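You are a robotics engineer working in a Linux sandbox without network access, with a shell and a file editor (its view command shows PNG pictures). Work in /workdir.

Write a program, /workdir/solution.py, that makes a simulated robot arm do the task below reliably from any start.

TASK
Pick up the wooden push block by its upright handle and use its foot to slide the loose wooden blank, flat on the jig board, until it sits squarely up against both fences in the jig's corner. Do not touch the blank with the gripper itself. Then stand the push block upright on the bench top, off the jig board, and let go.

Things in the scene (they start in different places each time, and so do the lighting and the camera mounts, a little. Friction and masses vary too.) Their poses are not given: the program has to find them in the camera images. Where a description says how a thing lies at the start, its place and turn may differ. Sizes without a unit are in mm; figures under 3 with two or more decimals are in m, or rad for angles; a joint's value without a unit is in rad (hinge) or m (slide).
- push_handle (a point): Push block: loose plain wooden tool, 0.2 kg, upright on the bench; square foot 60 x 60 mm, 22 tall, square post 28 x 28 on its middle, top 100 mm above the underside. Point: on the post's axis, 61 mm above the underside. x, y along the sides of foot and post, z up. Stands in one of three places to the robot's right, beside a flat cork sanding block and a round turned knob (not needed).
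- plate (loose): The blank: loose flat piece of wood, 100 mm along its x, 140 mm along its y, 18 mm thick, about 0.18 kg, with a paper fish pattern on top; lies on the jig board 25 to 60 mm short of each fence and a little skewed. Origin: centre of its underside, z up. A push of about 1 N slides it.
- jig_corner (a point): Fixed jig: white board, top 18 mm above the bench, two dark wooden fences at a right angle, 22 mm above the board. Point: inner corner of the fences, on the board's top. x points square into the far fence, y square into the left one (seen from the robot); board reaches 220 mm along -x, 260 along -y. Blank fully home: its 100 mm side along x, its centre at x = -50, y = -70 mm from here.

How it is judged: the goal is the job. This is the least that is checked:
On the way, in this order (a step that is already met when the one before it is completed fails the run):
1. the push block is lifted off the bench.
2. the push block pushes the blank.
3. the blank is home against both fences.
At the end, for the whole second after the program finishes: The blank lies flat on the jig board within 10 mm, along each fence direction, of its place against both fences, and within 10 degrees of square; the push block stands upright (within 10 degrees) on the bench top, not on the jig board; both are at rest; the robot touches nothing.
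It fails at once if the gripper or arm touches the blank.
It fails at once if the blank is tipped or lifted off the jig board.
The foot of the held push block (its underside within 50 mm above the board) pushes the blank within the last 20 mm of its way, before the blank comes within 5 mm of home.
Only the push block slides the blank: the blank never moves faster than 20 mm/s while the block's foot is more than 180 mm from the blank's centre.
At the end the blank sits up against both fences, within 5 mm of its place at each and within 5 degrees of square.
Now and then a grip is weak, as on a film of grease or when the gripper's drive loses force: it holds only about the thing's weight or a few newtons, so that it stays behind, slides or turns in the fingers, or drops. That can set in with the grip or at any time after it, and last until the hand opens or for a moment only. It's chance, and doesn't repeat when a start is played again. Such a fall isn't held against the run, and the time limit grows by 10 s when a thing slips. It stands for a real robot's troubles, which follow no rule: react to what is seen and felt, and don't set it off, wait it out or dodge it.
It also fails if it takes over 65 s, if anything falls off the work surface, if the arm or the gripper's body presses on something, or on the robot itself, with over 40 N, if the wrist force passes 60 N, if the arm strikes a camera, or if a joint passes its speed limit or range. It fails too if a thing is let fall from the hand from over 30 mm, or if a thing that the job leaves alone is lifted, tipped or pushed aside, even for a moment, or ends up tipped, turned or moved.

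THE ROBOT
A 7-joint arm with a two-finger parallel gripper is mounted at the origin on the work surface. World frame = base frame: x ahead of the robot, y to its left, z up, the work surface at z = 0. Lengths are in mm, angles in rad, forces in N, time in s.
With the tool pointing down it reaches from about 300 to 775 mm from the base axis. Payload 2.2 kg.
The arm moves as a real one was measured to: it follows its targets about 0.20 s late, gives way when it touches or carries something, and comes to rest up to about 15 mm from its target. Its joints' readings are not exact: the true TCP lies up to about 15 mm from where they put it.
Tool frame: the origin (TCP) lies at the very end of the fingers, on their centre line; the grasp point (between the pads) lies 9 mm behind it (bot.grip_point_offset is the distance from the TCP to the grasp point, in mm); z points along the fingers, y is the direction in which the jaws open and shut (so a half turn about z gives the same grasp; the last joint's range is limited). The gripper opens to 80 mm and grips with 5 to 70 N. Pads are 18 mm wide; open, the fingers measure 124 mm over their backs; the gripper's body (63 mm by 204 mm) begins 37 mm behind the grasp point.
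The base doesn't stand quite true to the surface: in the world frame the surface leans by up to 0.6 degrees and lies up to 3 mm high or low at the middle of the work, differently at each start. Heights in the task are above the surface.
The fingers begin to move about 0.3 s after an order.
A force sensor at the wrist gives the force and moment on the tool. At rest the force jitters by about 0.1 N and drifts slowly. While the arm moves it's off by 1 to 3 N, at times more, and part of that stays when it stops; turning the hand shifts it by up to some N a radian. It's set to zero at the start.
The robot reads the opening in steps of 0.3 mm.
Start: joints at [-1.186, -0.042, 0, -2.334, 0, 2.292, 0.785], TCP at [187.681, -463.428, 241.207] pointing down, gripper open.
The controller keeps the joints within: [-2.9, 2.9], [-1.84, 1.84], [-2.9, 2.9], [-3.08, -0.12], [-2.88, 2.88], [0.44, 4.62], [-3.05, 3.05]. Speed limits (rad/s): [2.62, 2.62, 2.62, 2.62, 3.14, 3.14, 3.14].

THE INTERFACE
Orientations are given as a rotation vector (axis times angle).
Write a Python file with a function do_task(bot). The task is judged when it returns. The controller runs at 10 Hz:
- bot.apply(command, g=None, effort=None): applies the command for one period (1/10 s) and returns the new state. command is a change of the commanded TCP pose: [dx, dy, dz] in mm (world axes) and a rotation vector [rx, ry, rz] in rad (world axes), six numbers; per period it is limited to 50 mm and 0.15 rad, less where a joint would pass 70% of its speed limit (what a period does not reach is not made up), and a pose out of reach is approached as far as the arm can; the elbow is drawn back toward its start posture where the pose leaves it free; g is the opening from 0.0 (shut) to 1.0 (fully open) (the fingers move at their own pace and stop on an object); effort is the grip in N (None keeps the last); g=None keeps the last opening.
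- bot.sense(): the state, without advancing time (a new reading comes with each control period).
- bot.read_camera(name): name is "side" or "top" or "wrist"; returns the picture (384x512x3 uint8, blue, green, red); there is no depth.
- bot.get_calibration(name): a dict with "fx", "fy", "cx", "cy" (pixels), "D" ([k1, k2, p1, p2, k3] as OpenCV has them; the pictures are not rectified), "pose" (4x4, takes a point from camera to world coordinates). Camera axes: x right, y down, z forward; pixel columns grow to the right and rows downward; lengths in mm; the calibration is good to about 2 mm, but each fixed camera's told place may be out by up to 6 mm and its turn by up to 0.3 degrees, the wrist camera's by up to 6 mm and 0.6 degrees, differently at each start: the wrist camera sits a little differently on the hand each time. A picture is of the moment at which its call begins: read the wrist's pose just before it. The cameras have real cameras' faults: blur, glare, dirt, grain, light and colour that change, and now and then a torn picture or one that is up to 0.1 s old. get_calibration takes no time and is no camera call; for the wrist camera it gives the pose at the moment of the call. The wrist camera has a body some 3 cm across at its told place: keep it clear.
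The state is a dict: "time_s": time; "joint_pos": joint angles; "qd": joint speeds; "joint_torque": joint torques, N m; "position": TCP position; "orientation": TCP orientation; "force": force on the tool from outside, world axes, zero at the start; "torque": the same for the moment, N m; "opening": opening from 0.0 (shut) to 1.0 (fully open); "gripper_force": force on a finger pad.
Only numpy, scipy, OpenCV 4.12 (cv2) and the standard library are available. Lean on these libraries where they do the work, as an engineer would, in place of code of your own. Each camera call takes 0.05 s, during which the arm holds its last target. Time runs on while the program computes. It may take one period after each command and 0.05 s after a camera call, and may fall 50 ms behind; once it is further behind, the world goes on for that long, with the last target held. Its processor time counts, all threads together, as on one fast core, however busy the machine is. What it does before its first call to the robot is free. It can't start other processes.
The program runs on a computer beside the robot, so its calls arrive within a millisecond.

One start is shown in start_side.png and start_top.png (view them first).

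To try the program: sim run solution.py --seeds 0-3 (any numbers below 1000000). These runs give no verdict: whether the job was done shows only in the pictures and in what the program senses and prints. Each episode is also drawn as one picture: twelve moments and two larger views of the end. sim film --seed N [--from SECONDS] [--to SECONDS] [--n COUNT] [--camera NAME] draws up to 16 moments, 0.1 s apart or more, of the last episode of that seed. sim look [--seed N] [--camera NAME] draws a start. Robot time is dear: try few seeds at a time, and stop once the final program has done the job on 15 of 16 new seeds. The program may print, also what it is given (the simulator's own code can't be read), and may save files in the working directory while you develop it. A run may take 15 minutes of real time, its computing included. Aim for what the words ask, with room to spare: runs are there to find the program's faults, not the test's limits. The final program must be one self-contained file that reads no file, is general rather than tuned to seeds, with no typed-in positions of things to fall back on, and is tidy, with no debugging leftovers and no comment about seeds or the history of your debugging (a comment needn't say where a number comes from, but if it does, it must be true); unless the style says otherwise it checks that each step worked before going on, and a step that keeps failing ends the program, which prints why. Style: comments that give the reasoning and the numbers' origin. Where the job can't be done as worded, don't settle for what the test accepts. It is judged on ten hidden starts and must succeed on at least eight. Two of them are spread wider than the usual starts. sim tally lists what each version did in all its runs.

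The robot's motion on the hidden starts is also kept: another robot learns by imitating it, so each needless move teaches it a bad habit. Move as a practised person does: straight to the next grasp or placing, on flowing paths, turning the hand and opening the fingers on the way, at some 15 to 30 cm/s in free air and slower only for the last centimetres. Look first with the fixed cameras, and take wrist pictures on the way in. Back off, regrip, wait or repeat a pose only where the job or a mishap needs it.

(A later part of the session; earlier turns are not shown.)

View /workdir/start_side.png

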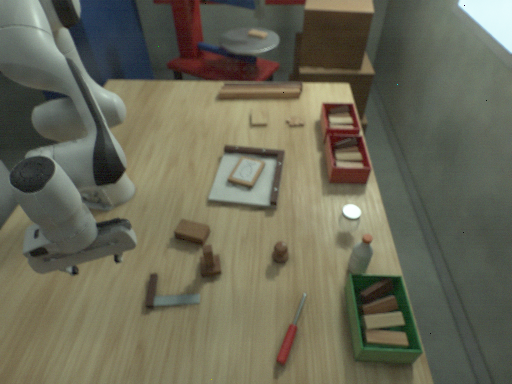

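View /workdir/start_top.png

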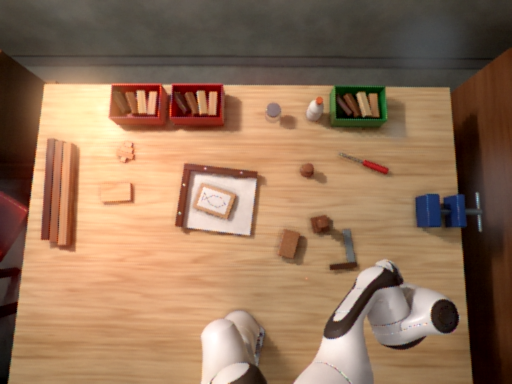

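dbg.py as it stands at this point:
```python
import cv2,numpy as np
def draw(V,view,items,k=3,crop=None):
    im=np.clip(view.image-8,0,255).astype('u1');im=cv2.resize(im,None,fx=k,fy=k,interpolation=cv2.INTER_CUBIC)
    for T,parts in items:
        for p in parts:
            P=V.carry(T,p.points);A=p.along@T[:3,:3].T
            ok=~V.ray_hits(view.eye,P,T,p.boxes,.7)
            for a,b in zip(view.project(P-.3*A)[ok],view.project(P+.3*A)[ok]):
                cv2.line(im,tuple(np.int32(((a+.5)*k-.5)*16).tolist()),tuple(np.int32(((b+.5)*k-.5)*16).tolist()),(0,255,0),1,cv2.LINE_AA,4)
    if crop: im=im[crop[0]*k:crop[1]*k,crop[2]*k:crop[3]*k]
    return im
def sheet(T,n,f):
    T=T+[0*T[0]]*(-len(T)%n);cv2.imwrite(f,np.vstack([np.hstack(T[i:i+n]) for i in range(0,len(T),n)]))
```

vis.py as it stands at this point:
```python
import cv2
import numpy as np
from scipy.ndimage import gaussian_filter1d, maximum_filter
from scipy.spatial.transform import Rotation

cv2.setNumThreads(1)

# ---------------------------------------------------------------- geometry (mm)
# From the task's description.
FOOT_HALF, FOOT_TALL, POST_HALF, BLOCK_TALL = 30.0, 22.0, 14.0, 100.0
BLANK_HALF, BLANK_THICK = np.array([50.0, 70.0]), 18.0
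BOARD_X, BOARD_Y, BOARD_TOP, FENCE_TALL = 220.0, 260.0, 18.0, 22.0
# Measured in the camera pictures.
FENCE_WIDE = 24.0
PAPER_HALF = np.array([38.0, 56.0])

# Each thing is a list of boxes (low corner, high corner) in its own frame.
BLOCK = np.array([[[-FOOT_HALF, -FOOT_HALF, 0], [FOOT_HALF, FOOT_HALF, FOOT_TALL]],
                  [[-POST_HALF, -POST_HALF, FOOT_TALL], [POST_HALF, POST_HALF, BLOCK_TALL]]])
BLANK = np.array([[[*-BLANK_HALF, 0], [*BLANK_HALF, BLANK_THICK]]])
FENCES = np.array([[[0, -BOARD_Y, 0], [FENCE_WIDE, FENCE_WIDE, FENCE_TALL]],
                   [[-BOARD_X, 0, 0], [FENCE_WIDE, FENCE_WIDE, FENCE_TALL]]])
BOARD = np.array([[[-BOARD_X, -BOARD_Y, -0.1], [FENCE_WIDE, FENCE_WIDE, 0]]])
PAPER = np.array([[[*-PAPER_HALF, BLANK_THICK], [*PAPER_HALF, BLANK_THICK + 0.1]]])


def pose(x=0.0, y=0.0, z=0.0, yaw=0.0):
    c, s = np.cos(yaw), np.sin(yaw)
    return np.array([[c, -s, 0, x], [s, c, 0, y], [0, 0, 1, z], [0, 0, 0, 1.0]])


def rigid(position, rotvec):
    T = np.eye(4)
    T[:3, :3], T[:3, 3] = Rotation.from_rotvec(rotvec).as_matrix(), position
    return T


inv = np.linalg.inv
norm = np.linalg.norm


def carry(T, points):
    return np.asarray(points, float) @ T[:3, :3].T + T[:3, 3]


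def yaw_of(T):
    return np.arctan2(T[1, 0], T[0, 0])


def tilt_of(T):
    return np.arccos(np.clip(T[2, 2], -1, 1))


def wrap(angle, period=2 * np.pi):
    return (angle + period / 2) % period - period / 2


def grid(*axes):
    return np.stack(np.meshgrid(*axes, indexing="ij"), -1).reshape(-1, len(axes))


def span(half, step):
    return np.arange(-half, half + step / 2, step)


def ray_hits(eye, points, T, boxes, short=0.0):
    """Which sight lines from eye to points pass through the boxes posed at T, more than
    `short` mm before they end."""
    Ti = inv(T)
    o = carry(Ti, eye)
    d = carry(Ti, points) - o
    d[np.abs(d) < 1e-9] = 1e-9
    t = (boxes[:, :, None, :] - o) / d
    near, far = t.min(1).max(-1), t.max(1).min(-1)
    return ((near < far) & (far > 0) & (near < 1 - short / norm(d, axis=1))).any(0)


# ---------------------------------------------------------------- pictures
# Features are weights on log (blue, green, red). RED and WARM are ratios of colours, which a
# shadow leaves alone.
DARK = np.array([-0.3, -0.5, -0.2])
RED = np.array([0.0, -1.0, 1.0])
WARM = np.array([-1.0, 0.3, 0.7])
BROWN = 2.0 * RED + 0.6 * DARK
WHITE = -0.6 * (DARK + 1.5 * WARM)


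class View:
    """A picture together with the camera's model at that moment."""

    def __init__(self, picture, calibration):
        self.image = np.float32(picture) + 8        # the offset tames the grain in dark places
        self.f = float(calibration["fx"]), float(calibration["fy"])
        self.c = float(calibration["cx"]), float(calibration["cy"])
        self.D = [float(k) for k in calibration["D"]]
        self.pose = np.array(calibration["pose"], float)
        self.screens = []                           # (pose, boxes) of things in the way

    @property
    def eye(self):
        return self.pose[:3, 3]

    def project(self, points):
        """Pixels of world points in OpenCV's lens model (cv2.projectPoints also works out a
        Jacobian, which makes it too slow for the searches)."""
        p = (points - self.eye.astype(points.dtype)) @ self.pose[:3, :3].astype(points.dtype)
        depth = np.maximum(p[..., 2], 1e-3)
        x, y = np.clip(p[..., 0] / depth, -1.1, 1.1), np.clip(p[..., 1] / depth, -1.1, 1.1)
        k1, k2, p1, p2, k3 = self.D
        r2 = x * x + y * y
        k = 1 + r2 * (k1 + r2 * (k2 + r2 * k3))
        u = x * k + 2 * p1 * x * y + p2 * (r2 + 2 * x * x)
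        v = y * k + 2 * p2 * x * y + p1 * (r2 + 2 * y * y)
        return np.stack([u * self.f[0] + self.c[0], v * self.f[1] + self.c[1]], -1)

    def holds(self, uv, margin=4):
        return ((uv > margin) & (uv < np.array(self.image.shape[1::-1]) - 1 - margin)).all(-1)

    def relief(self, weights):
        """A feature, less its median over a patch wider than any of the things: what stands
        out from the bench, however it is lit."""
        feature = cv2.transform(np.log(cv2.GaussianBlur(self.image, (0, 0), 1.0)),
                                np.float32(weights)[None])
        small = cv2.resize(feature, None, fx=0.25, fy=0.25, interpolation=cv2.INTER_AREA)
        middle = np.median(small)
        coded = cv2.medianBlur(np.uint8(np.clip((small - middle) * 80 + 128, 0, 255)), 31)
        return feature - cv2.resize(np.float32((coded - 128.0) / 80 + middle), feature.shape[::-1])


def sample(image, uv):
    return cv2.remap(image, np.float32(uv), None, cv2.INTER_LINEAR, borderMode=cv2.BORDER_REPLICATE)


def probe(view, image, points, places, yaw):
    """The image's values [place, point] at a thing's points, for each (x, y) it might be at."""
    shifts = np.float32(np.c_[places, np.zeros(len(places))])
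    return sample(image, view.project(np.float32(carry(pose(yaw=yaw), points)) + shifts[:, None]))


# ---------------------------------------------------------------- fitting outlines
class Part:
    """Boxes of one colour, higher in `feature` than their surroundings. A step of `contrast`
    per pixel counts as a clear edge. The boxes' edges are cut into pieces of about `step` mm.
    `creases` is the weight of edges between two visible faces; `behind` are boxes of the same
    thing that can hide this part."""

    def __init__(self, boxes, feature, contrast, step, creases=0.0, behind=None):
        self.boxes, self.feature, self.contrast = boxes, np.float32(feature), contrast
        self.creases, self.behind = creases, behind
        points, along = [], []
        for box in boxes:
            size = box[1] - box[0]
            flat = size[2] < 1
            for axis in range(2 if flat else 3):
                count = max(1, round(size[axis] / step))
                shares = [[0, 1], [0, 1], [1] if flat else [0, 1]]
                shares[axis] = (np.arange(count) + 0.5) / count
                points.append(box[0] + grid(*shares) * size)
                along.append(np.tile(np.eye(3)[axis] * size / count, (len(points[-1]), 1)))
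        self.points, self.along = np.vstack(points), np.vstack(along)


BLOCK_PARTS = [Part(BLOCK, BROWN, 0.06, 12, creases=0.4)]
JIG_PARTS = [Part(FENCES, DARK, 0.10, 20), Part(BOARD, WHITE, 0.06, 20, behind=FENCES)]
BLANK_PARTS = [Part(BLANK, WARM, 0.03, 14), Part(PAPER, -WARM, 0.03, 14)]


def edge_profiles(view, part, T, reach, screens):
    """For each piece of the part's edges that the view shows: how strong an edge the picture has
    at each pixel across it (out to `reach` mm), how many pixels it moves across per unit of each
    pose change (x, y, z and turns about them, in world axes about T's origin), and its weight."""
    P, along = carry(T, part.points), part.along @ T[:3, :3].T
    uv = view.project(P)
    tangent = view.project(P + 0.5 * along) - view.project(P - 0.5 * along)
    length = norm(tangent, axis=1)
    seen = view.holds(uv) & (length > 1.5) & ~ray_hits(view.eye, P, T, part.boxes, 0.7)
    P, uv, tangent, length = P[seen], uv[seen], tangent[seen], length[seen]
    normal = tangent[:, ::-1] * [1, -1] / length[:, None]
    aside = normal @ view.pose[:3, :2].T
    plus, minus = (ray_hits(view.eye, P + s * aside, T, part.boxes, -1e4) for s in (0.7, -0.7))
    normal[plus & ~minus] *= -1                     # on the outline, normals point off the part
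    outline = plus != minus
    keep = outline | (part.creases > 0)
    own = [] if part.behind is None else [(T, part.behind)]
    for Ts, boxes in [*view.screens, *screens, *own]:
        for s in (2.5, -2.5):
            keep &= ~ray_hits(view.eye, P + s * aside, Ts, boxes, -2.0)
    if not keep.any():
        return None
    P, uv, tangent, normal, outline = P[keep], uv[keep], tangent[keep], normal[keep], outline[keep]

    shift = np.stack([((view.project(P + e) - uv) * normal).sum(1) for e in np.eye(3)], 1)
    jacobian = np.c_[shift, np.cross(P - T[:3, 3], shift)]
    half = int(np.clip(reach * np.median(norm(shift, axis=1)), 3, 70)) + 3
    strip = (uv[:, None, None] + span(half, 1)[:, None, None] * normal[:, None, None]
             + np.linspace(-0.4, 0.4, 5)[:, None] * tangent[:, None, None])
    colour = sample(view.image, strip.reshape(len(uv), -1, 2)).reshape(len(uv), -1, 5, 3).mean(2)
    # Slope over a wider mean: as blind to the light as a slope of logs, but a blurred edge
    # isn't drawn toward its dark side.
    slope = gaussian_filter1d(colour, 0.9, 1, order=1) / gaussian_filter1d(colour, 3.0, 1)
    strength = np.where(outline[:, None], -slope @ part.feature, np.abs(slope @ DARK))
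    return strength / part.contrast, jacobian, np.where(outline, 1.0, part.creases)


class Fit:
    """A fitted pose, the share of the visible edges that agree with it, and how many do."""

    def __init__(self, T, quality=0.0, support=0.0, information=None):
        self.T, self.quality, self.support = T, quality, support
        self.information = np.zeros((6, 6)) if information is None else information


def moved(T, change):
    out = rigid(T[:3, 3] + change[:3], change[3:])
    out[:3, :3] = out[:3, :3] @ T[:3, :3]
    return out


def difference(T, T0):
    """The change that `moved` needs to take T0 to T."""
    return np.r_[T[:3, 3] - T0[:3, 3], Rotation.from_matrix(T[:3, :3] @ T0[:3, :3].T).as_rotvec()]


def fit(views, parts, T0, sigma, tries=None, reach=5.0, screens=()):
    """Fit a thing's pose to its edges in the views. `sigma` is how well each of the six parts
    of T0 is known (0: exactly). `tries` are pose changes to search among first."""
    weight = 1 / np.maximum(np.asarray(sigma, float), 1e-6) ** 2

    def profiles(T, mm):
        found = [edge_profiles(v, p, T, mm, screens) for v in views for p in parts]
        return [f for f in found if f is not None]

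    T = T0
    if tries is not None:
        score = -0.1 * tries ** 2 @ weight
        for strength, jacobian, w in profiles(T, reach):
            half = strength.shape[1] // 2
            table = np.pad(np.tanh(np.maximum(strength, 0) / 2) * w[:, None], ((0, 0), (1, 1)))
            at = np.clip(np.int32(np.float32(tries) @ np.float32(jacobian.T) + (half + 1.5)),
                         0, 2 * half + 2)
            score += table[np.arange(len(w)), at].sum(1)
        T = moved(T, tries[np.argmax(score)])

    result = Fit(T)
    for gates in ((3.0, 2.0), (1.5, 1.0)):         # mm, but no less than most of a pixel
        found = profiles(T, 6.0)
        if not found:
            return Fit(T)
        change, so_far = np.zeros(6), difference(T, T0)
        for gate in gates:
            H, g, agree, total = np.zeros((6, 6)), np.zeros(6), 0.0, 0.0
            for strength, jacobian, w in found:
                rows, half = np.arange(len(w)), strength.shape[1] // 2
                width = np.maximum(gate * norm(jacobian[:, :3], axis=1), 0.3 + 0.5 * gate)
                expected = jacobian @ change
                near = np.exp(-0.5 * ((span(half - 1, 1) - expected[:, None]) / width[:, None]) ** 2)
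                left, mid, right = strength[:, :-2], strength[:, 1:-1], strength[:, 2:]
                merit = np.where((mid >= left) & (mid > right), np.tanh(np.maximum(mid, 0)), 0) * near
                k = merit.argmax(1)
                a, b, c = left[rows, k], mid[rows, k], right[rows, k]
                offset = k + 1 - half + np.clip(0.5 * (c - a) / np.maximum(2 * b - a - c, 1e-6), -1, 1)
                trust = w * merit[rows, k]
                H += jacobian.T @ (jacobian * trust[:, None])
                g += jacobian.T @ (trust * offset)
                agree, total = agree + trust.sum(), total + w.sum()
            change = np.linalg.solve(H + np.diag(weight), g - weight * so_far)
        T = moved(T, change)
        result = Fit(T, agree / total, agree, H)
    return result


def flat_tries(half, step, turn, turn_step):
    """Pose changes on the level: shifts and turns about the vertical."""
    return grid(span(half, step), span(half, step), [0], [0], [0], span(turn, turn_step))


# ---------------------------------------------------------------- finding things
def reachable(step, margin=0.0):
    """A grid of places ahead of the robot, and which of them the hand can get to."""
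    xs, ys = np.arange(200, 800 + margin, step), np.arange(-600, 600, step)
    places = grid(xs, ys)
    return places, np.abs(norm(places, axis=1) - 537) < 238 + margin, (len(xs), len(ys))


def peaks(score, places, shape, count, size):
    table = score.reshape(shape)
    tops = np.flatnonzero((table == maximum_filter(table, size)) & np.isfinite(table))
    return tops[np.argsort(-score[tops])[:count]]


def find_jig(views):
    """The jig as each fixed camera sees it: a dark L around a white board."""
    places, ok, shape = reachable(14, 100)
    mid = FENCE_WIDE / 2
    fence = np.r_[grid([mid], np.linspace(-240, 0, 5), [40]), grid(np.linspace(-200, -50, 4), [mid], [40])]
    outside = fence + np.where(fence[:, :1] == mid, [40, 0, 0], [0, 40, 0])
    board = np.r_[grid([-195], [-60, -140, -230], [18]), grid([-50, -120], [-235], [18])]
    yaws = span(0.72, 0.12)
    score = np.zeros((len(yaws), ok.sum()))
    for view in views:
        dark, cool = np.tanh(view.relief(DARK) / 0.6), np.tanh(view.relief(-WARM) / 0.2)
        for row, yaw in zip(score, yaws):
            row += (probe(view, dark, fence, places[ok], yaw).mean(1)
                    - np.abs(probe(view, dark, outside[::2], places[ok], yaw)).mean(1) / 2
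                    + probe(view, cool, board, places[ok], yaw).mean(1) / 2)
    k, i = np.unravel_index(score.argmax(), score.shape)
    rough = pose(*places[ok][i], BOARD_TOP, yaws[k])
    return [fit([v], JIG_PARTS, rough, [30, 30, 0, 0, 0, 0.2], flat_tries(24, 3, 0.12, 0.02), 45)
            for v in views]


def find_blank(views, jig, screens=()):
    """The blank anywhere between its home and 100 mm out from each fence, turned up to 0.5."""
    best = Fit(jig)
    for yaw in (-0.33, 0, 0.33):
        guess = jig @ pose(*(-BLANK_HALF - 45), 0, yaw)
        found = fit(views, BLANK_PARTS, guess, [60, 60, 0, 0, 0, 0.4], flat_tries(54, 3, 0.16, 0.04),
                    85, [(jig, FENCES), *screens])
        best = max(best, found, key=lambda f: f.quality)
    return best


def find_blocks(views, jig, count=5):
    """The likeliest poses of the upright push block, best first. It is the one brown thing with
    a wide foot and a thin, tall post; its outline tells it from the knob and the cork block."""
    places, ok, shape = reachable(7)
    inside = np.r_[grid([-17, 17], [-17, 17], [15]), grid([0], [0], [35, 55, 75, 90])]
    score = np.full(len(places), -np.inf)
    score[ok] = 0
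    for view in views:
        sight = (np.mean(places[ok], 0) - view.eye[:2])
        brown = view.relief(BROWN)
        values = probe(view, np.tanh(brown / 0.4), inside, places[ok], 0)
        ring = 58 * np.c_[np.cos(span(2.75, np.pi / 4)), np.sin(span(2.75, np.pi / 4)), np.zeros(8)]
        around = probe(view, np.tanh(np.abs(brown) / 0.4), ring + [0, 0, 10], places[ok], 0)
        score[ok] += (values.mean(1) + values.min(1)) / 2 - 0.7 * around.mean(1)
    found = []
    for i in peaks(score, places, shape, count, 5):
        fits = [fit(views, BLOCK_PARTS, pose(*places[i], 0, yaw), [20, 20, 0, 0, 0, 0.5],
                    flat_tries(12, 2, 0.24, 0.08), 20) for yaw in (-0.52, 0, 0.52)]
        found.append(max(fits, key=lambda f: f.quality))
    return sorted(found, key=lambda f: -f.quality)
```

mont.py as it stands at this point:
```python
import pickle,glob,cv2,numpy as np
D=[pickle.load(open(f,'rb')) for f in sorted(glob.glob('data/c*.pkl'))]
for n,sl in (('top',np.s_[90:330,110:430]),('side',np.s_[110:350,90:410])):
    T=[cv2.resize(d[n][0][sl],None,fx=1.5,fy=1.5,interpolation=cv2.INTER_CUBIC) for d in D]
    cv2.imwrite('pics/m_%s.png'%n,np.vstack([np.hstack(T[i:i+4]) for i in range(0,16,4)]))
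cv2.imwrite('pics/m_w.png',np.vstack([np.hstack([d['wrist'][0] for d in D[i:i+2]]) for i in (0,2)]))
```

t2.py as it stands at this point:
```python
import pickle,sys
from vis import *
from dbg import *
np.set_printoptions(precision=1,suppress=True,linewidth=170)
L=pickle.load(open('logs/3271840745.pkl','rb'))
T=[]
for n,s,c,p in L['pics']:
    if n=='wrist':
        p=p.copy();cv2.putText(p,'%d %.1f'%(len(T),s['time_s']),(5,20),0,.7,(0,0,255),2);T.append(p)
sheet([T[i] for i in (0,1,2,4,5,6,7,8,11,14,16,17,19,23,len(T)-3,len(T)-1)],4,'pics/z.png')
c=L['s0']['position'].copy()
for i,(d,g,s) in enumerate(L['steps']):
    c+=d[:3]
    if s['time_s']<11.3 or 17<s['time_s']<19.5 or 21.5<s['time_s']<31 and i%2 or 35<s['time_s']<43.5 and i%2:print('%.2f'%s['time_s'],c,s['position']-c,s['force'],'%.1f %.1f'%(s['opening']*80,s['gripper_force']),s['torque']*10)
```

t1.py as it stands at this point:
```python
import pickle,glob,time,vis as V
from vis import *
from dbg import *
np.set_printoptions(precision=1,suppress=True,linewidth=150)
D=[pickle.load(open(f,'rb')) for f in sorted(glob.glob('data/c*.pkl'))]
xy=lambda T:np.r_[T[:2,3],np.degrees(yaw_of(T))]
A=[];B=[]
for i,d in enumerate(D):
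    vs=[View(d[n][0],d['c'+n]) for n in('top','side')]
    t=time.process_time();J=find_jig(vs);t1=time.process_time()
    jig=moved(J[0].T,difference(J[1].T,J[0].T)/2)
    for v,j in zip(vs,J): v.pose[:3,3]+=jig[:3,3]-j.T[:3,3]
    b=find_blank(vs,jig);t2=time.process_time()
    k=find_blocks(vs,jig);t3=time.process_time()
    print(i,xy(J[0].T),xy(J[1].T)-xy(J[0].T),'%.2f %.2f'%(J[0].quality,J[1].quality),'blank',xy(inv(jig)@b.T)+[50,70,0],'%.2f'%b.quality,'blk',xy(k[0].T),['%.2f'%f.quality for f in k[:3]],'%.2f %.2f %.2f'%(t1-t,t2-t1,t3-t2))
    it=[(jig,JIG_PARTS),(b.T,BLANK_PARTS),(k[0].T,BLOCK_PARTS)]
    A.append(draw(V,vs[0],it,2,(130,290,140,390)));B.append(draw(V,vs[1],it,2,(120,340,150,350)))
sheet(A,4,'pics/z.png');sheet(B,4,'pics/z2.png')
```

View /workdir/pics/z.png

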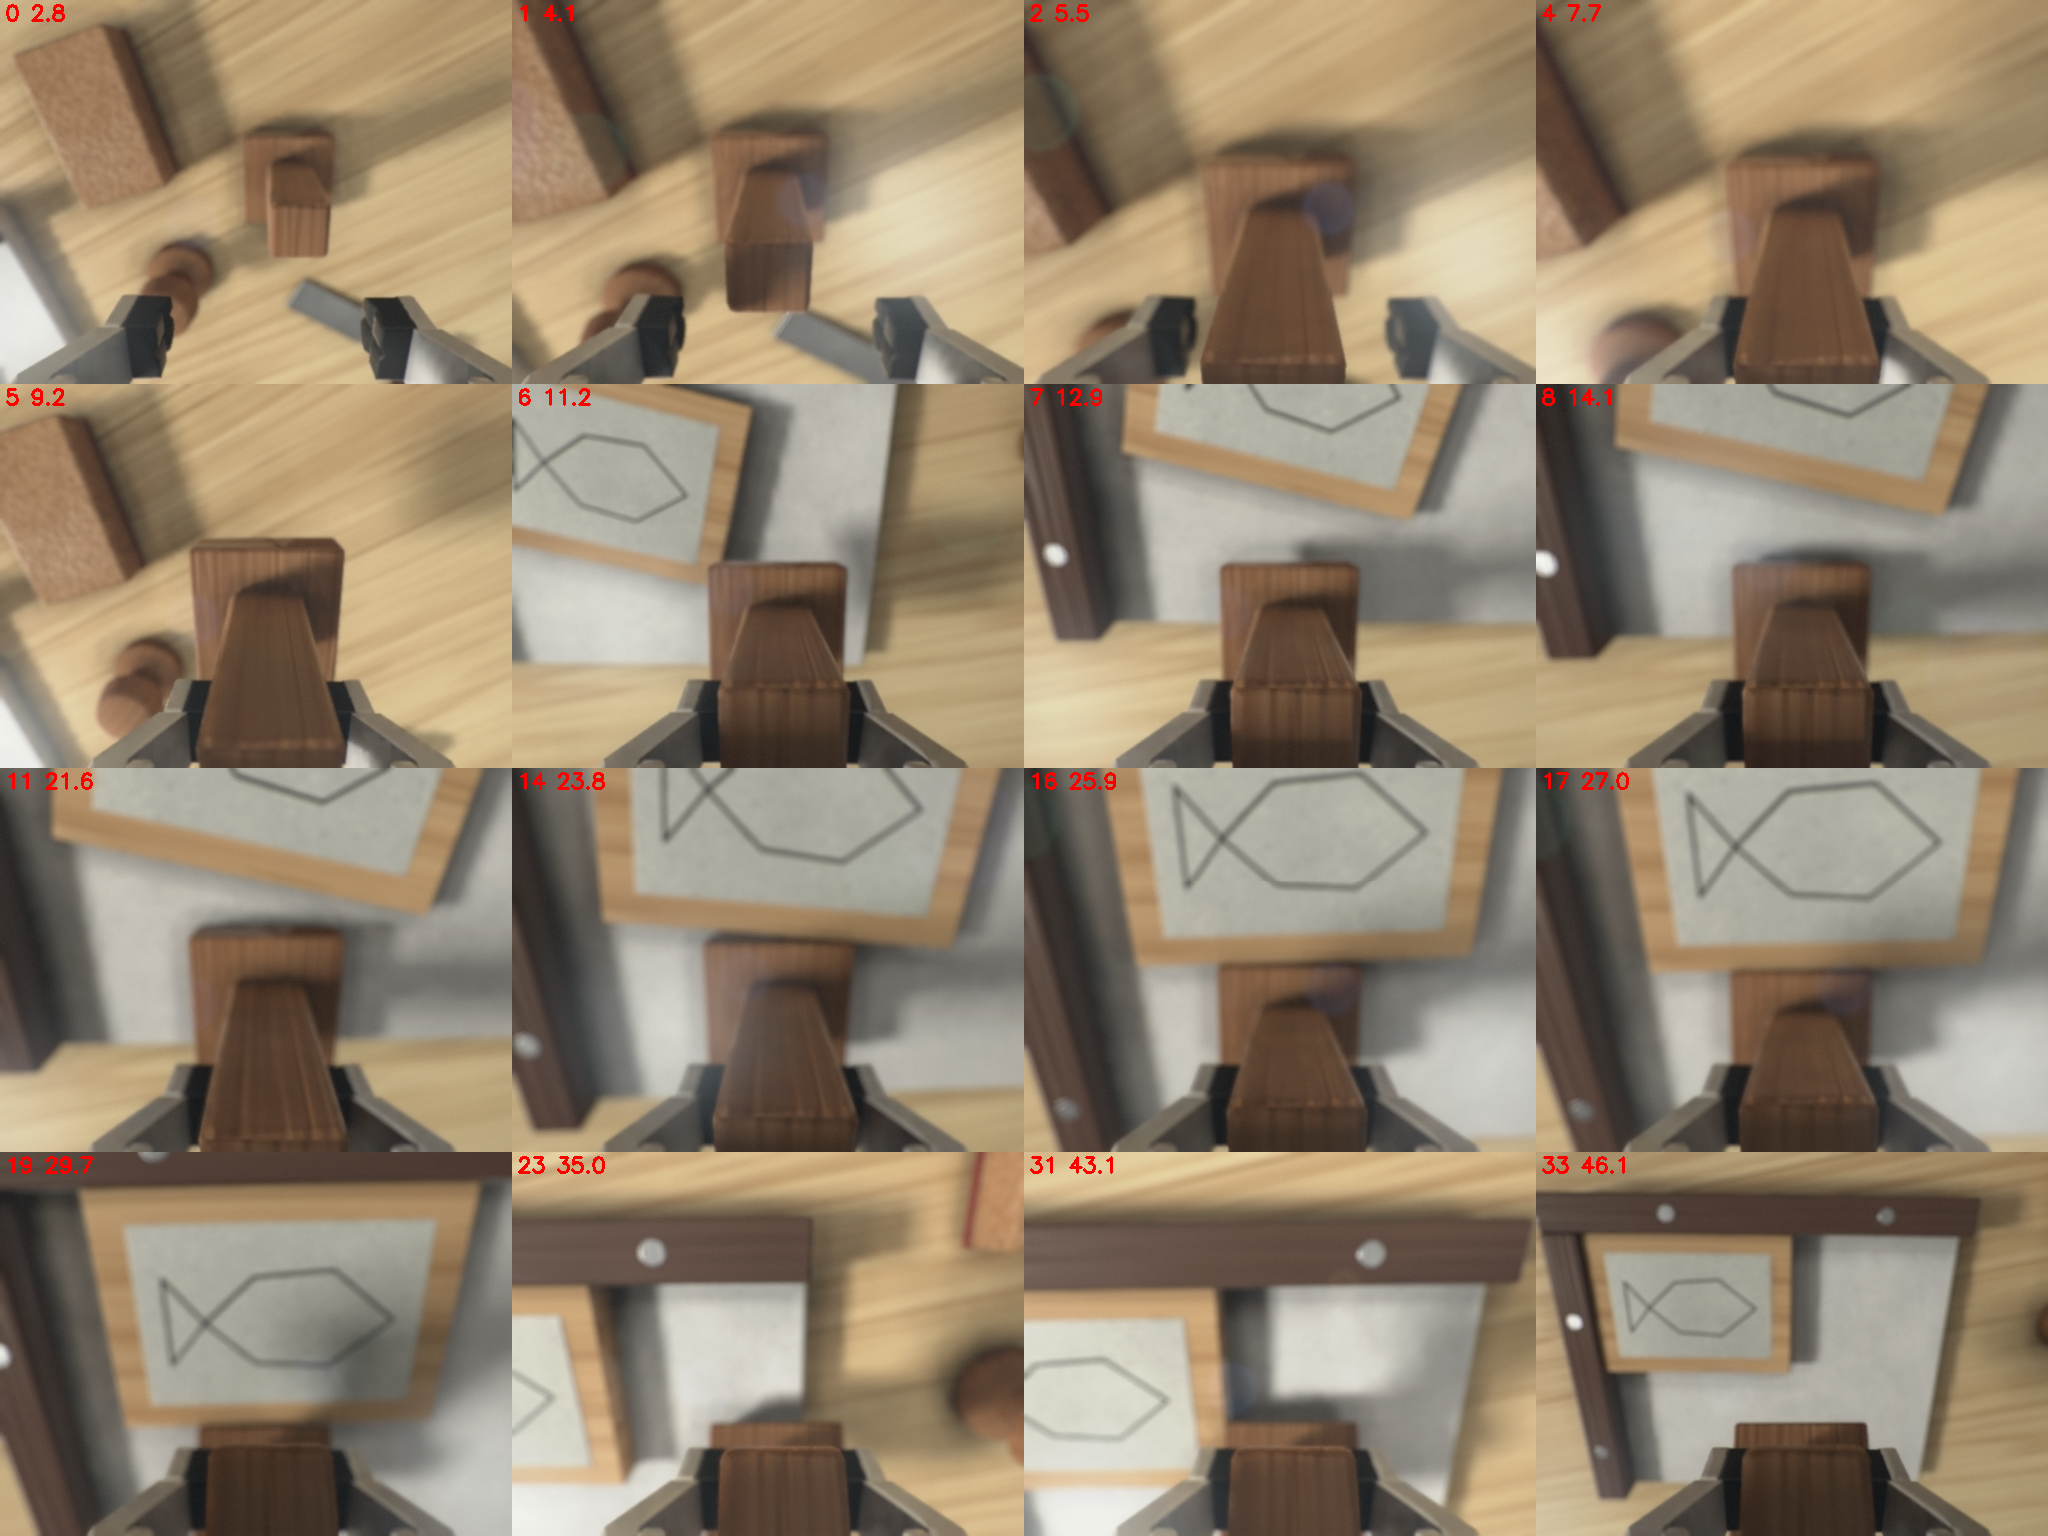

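```bash
cd /workdir; python3 - <<'E'
s=open('vis.py').read()
s=s.replace('''    def __init__(self, picture, calibration):
        self.image = np.float32(picture) + 8        # the offset tames the grain in dark places
        self.f = float(calibration["fx"]), float(calibration["fy"])
        self.c = float(calibration["cx"]), float(calibration["cy"])
''','''    def __init__(self, picture, calibration, scale=1.0):
        # The offset of 8 tames the grain in dark places.
        self.image = cv2.resize(np.float32(picture) + 8, None, fx=scale, fy=scale,
                                interpolation=cv2.INTER_AREA)
        self.f = [float(calibration[k]) * scale for k in ("fx", "fy")]
        self.c = [(float(calibration[k]) + 0.5) * scale - 0.5 for k in ("cx", "cy")]
''')
open('vis.py','w').write(s)
E
cat > t3.py <<'E'
import pickle,glob,vis as V
from vis import *
from dbg import *
np.set_printoptions(precision=1,suppress=True,linewidth=170)
D=[pickle.load(open(f,'rb')) for f in sorted(glob.glob('data/c*.pkl'))]
# fingers seen on the plane x_tool=10
T=[]
for d in D:
    v=View(d['wrist'][0],d['cwrist']);H=rigid(d['s']['position'],d['s']['orientation'])
    im=cv2.resize(d['wrist'][0],None,fx=3,fy=3,interpolation=cv2.INTER_CUBIC)
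    for p in grid([-9,9],[-55,-40,40,55],[0,-18]):
        u=(v.project(carry(H,p))+.5)*3;cv2.circle(im,(int(u[0]),int(u[1])),3,(0,255,0) if p[0]>0 else (0,0,255),-1)
    T.append(np.hstack([im[820:,100:520],im[820:,1080:1500]]))
sheet(T[:8],2,'pics/z.png')
print(inv(H)@v.pose)
L=pickle.load(open('logs/3271840745.pkl','rb'));jig,b,k=L['notes']
W=[p for p in L['pics'] if p[0]=='wrist']
n,s,c,p=W[-1];v=View(p,c)
home=jig@pose(-50,-70)
f=fit([v],BLANK_PARTS[:1],home,[20,20,20,.02,.02,.1],grid(span(20,2),span(20,2),span(16,4),[0],[0],span(.04,.02)),30)
print(f.quality,difference(f.T,home)*[1,1,1,57,57,57])
R=[]
for z in (18,22):
    P=grid(np.arange(100,-190,-1/3),np.arange(120,-230,-1/3),[z])
    im=sample(p,v.project(carry(f.T,P)).reshape(870,1050,2))
    for x in (50,74,-50,38,-38,-170):cv2.line(im,(0,int((100-x)*3)),(1050,int((100-x)*3)),(0,255,0),1)
    for y in (70,94,-70,56,-56,-190):cv2.line(im,(int((120-y)*3),0),(int((120-y)*3),870),(0,255,0),1)
    R.append(im)
sheet(R,2,'pics/z2.png')
E
python3 t3.py
```

View /workdir/pics/z.png

View /workdir/pics/z2.png

```text
[[ -0.   -1.   -0.3  66.4]
 [  1.   -0.   -0.   -3.2]
 [ -0.   -0.3   1.  -91.9]
 [  0.    0.    0.    1. ]]
0.7312216067439604 [-1.1 -9.8  1.6  0.9 -0.5  0.4]
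```

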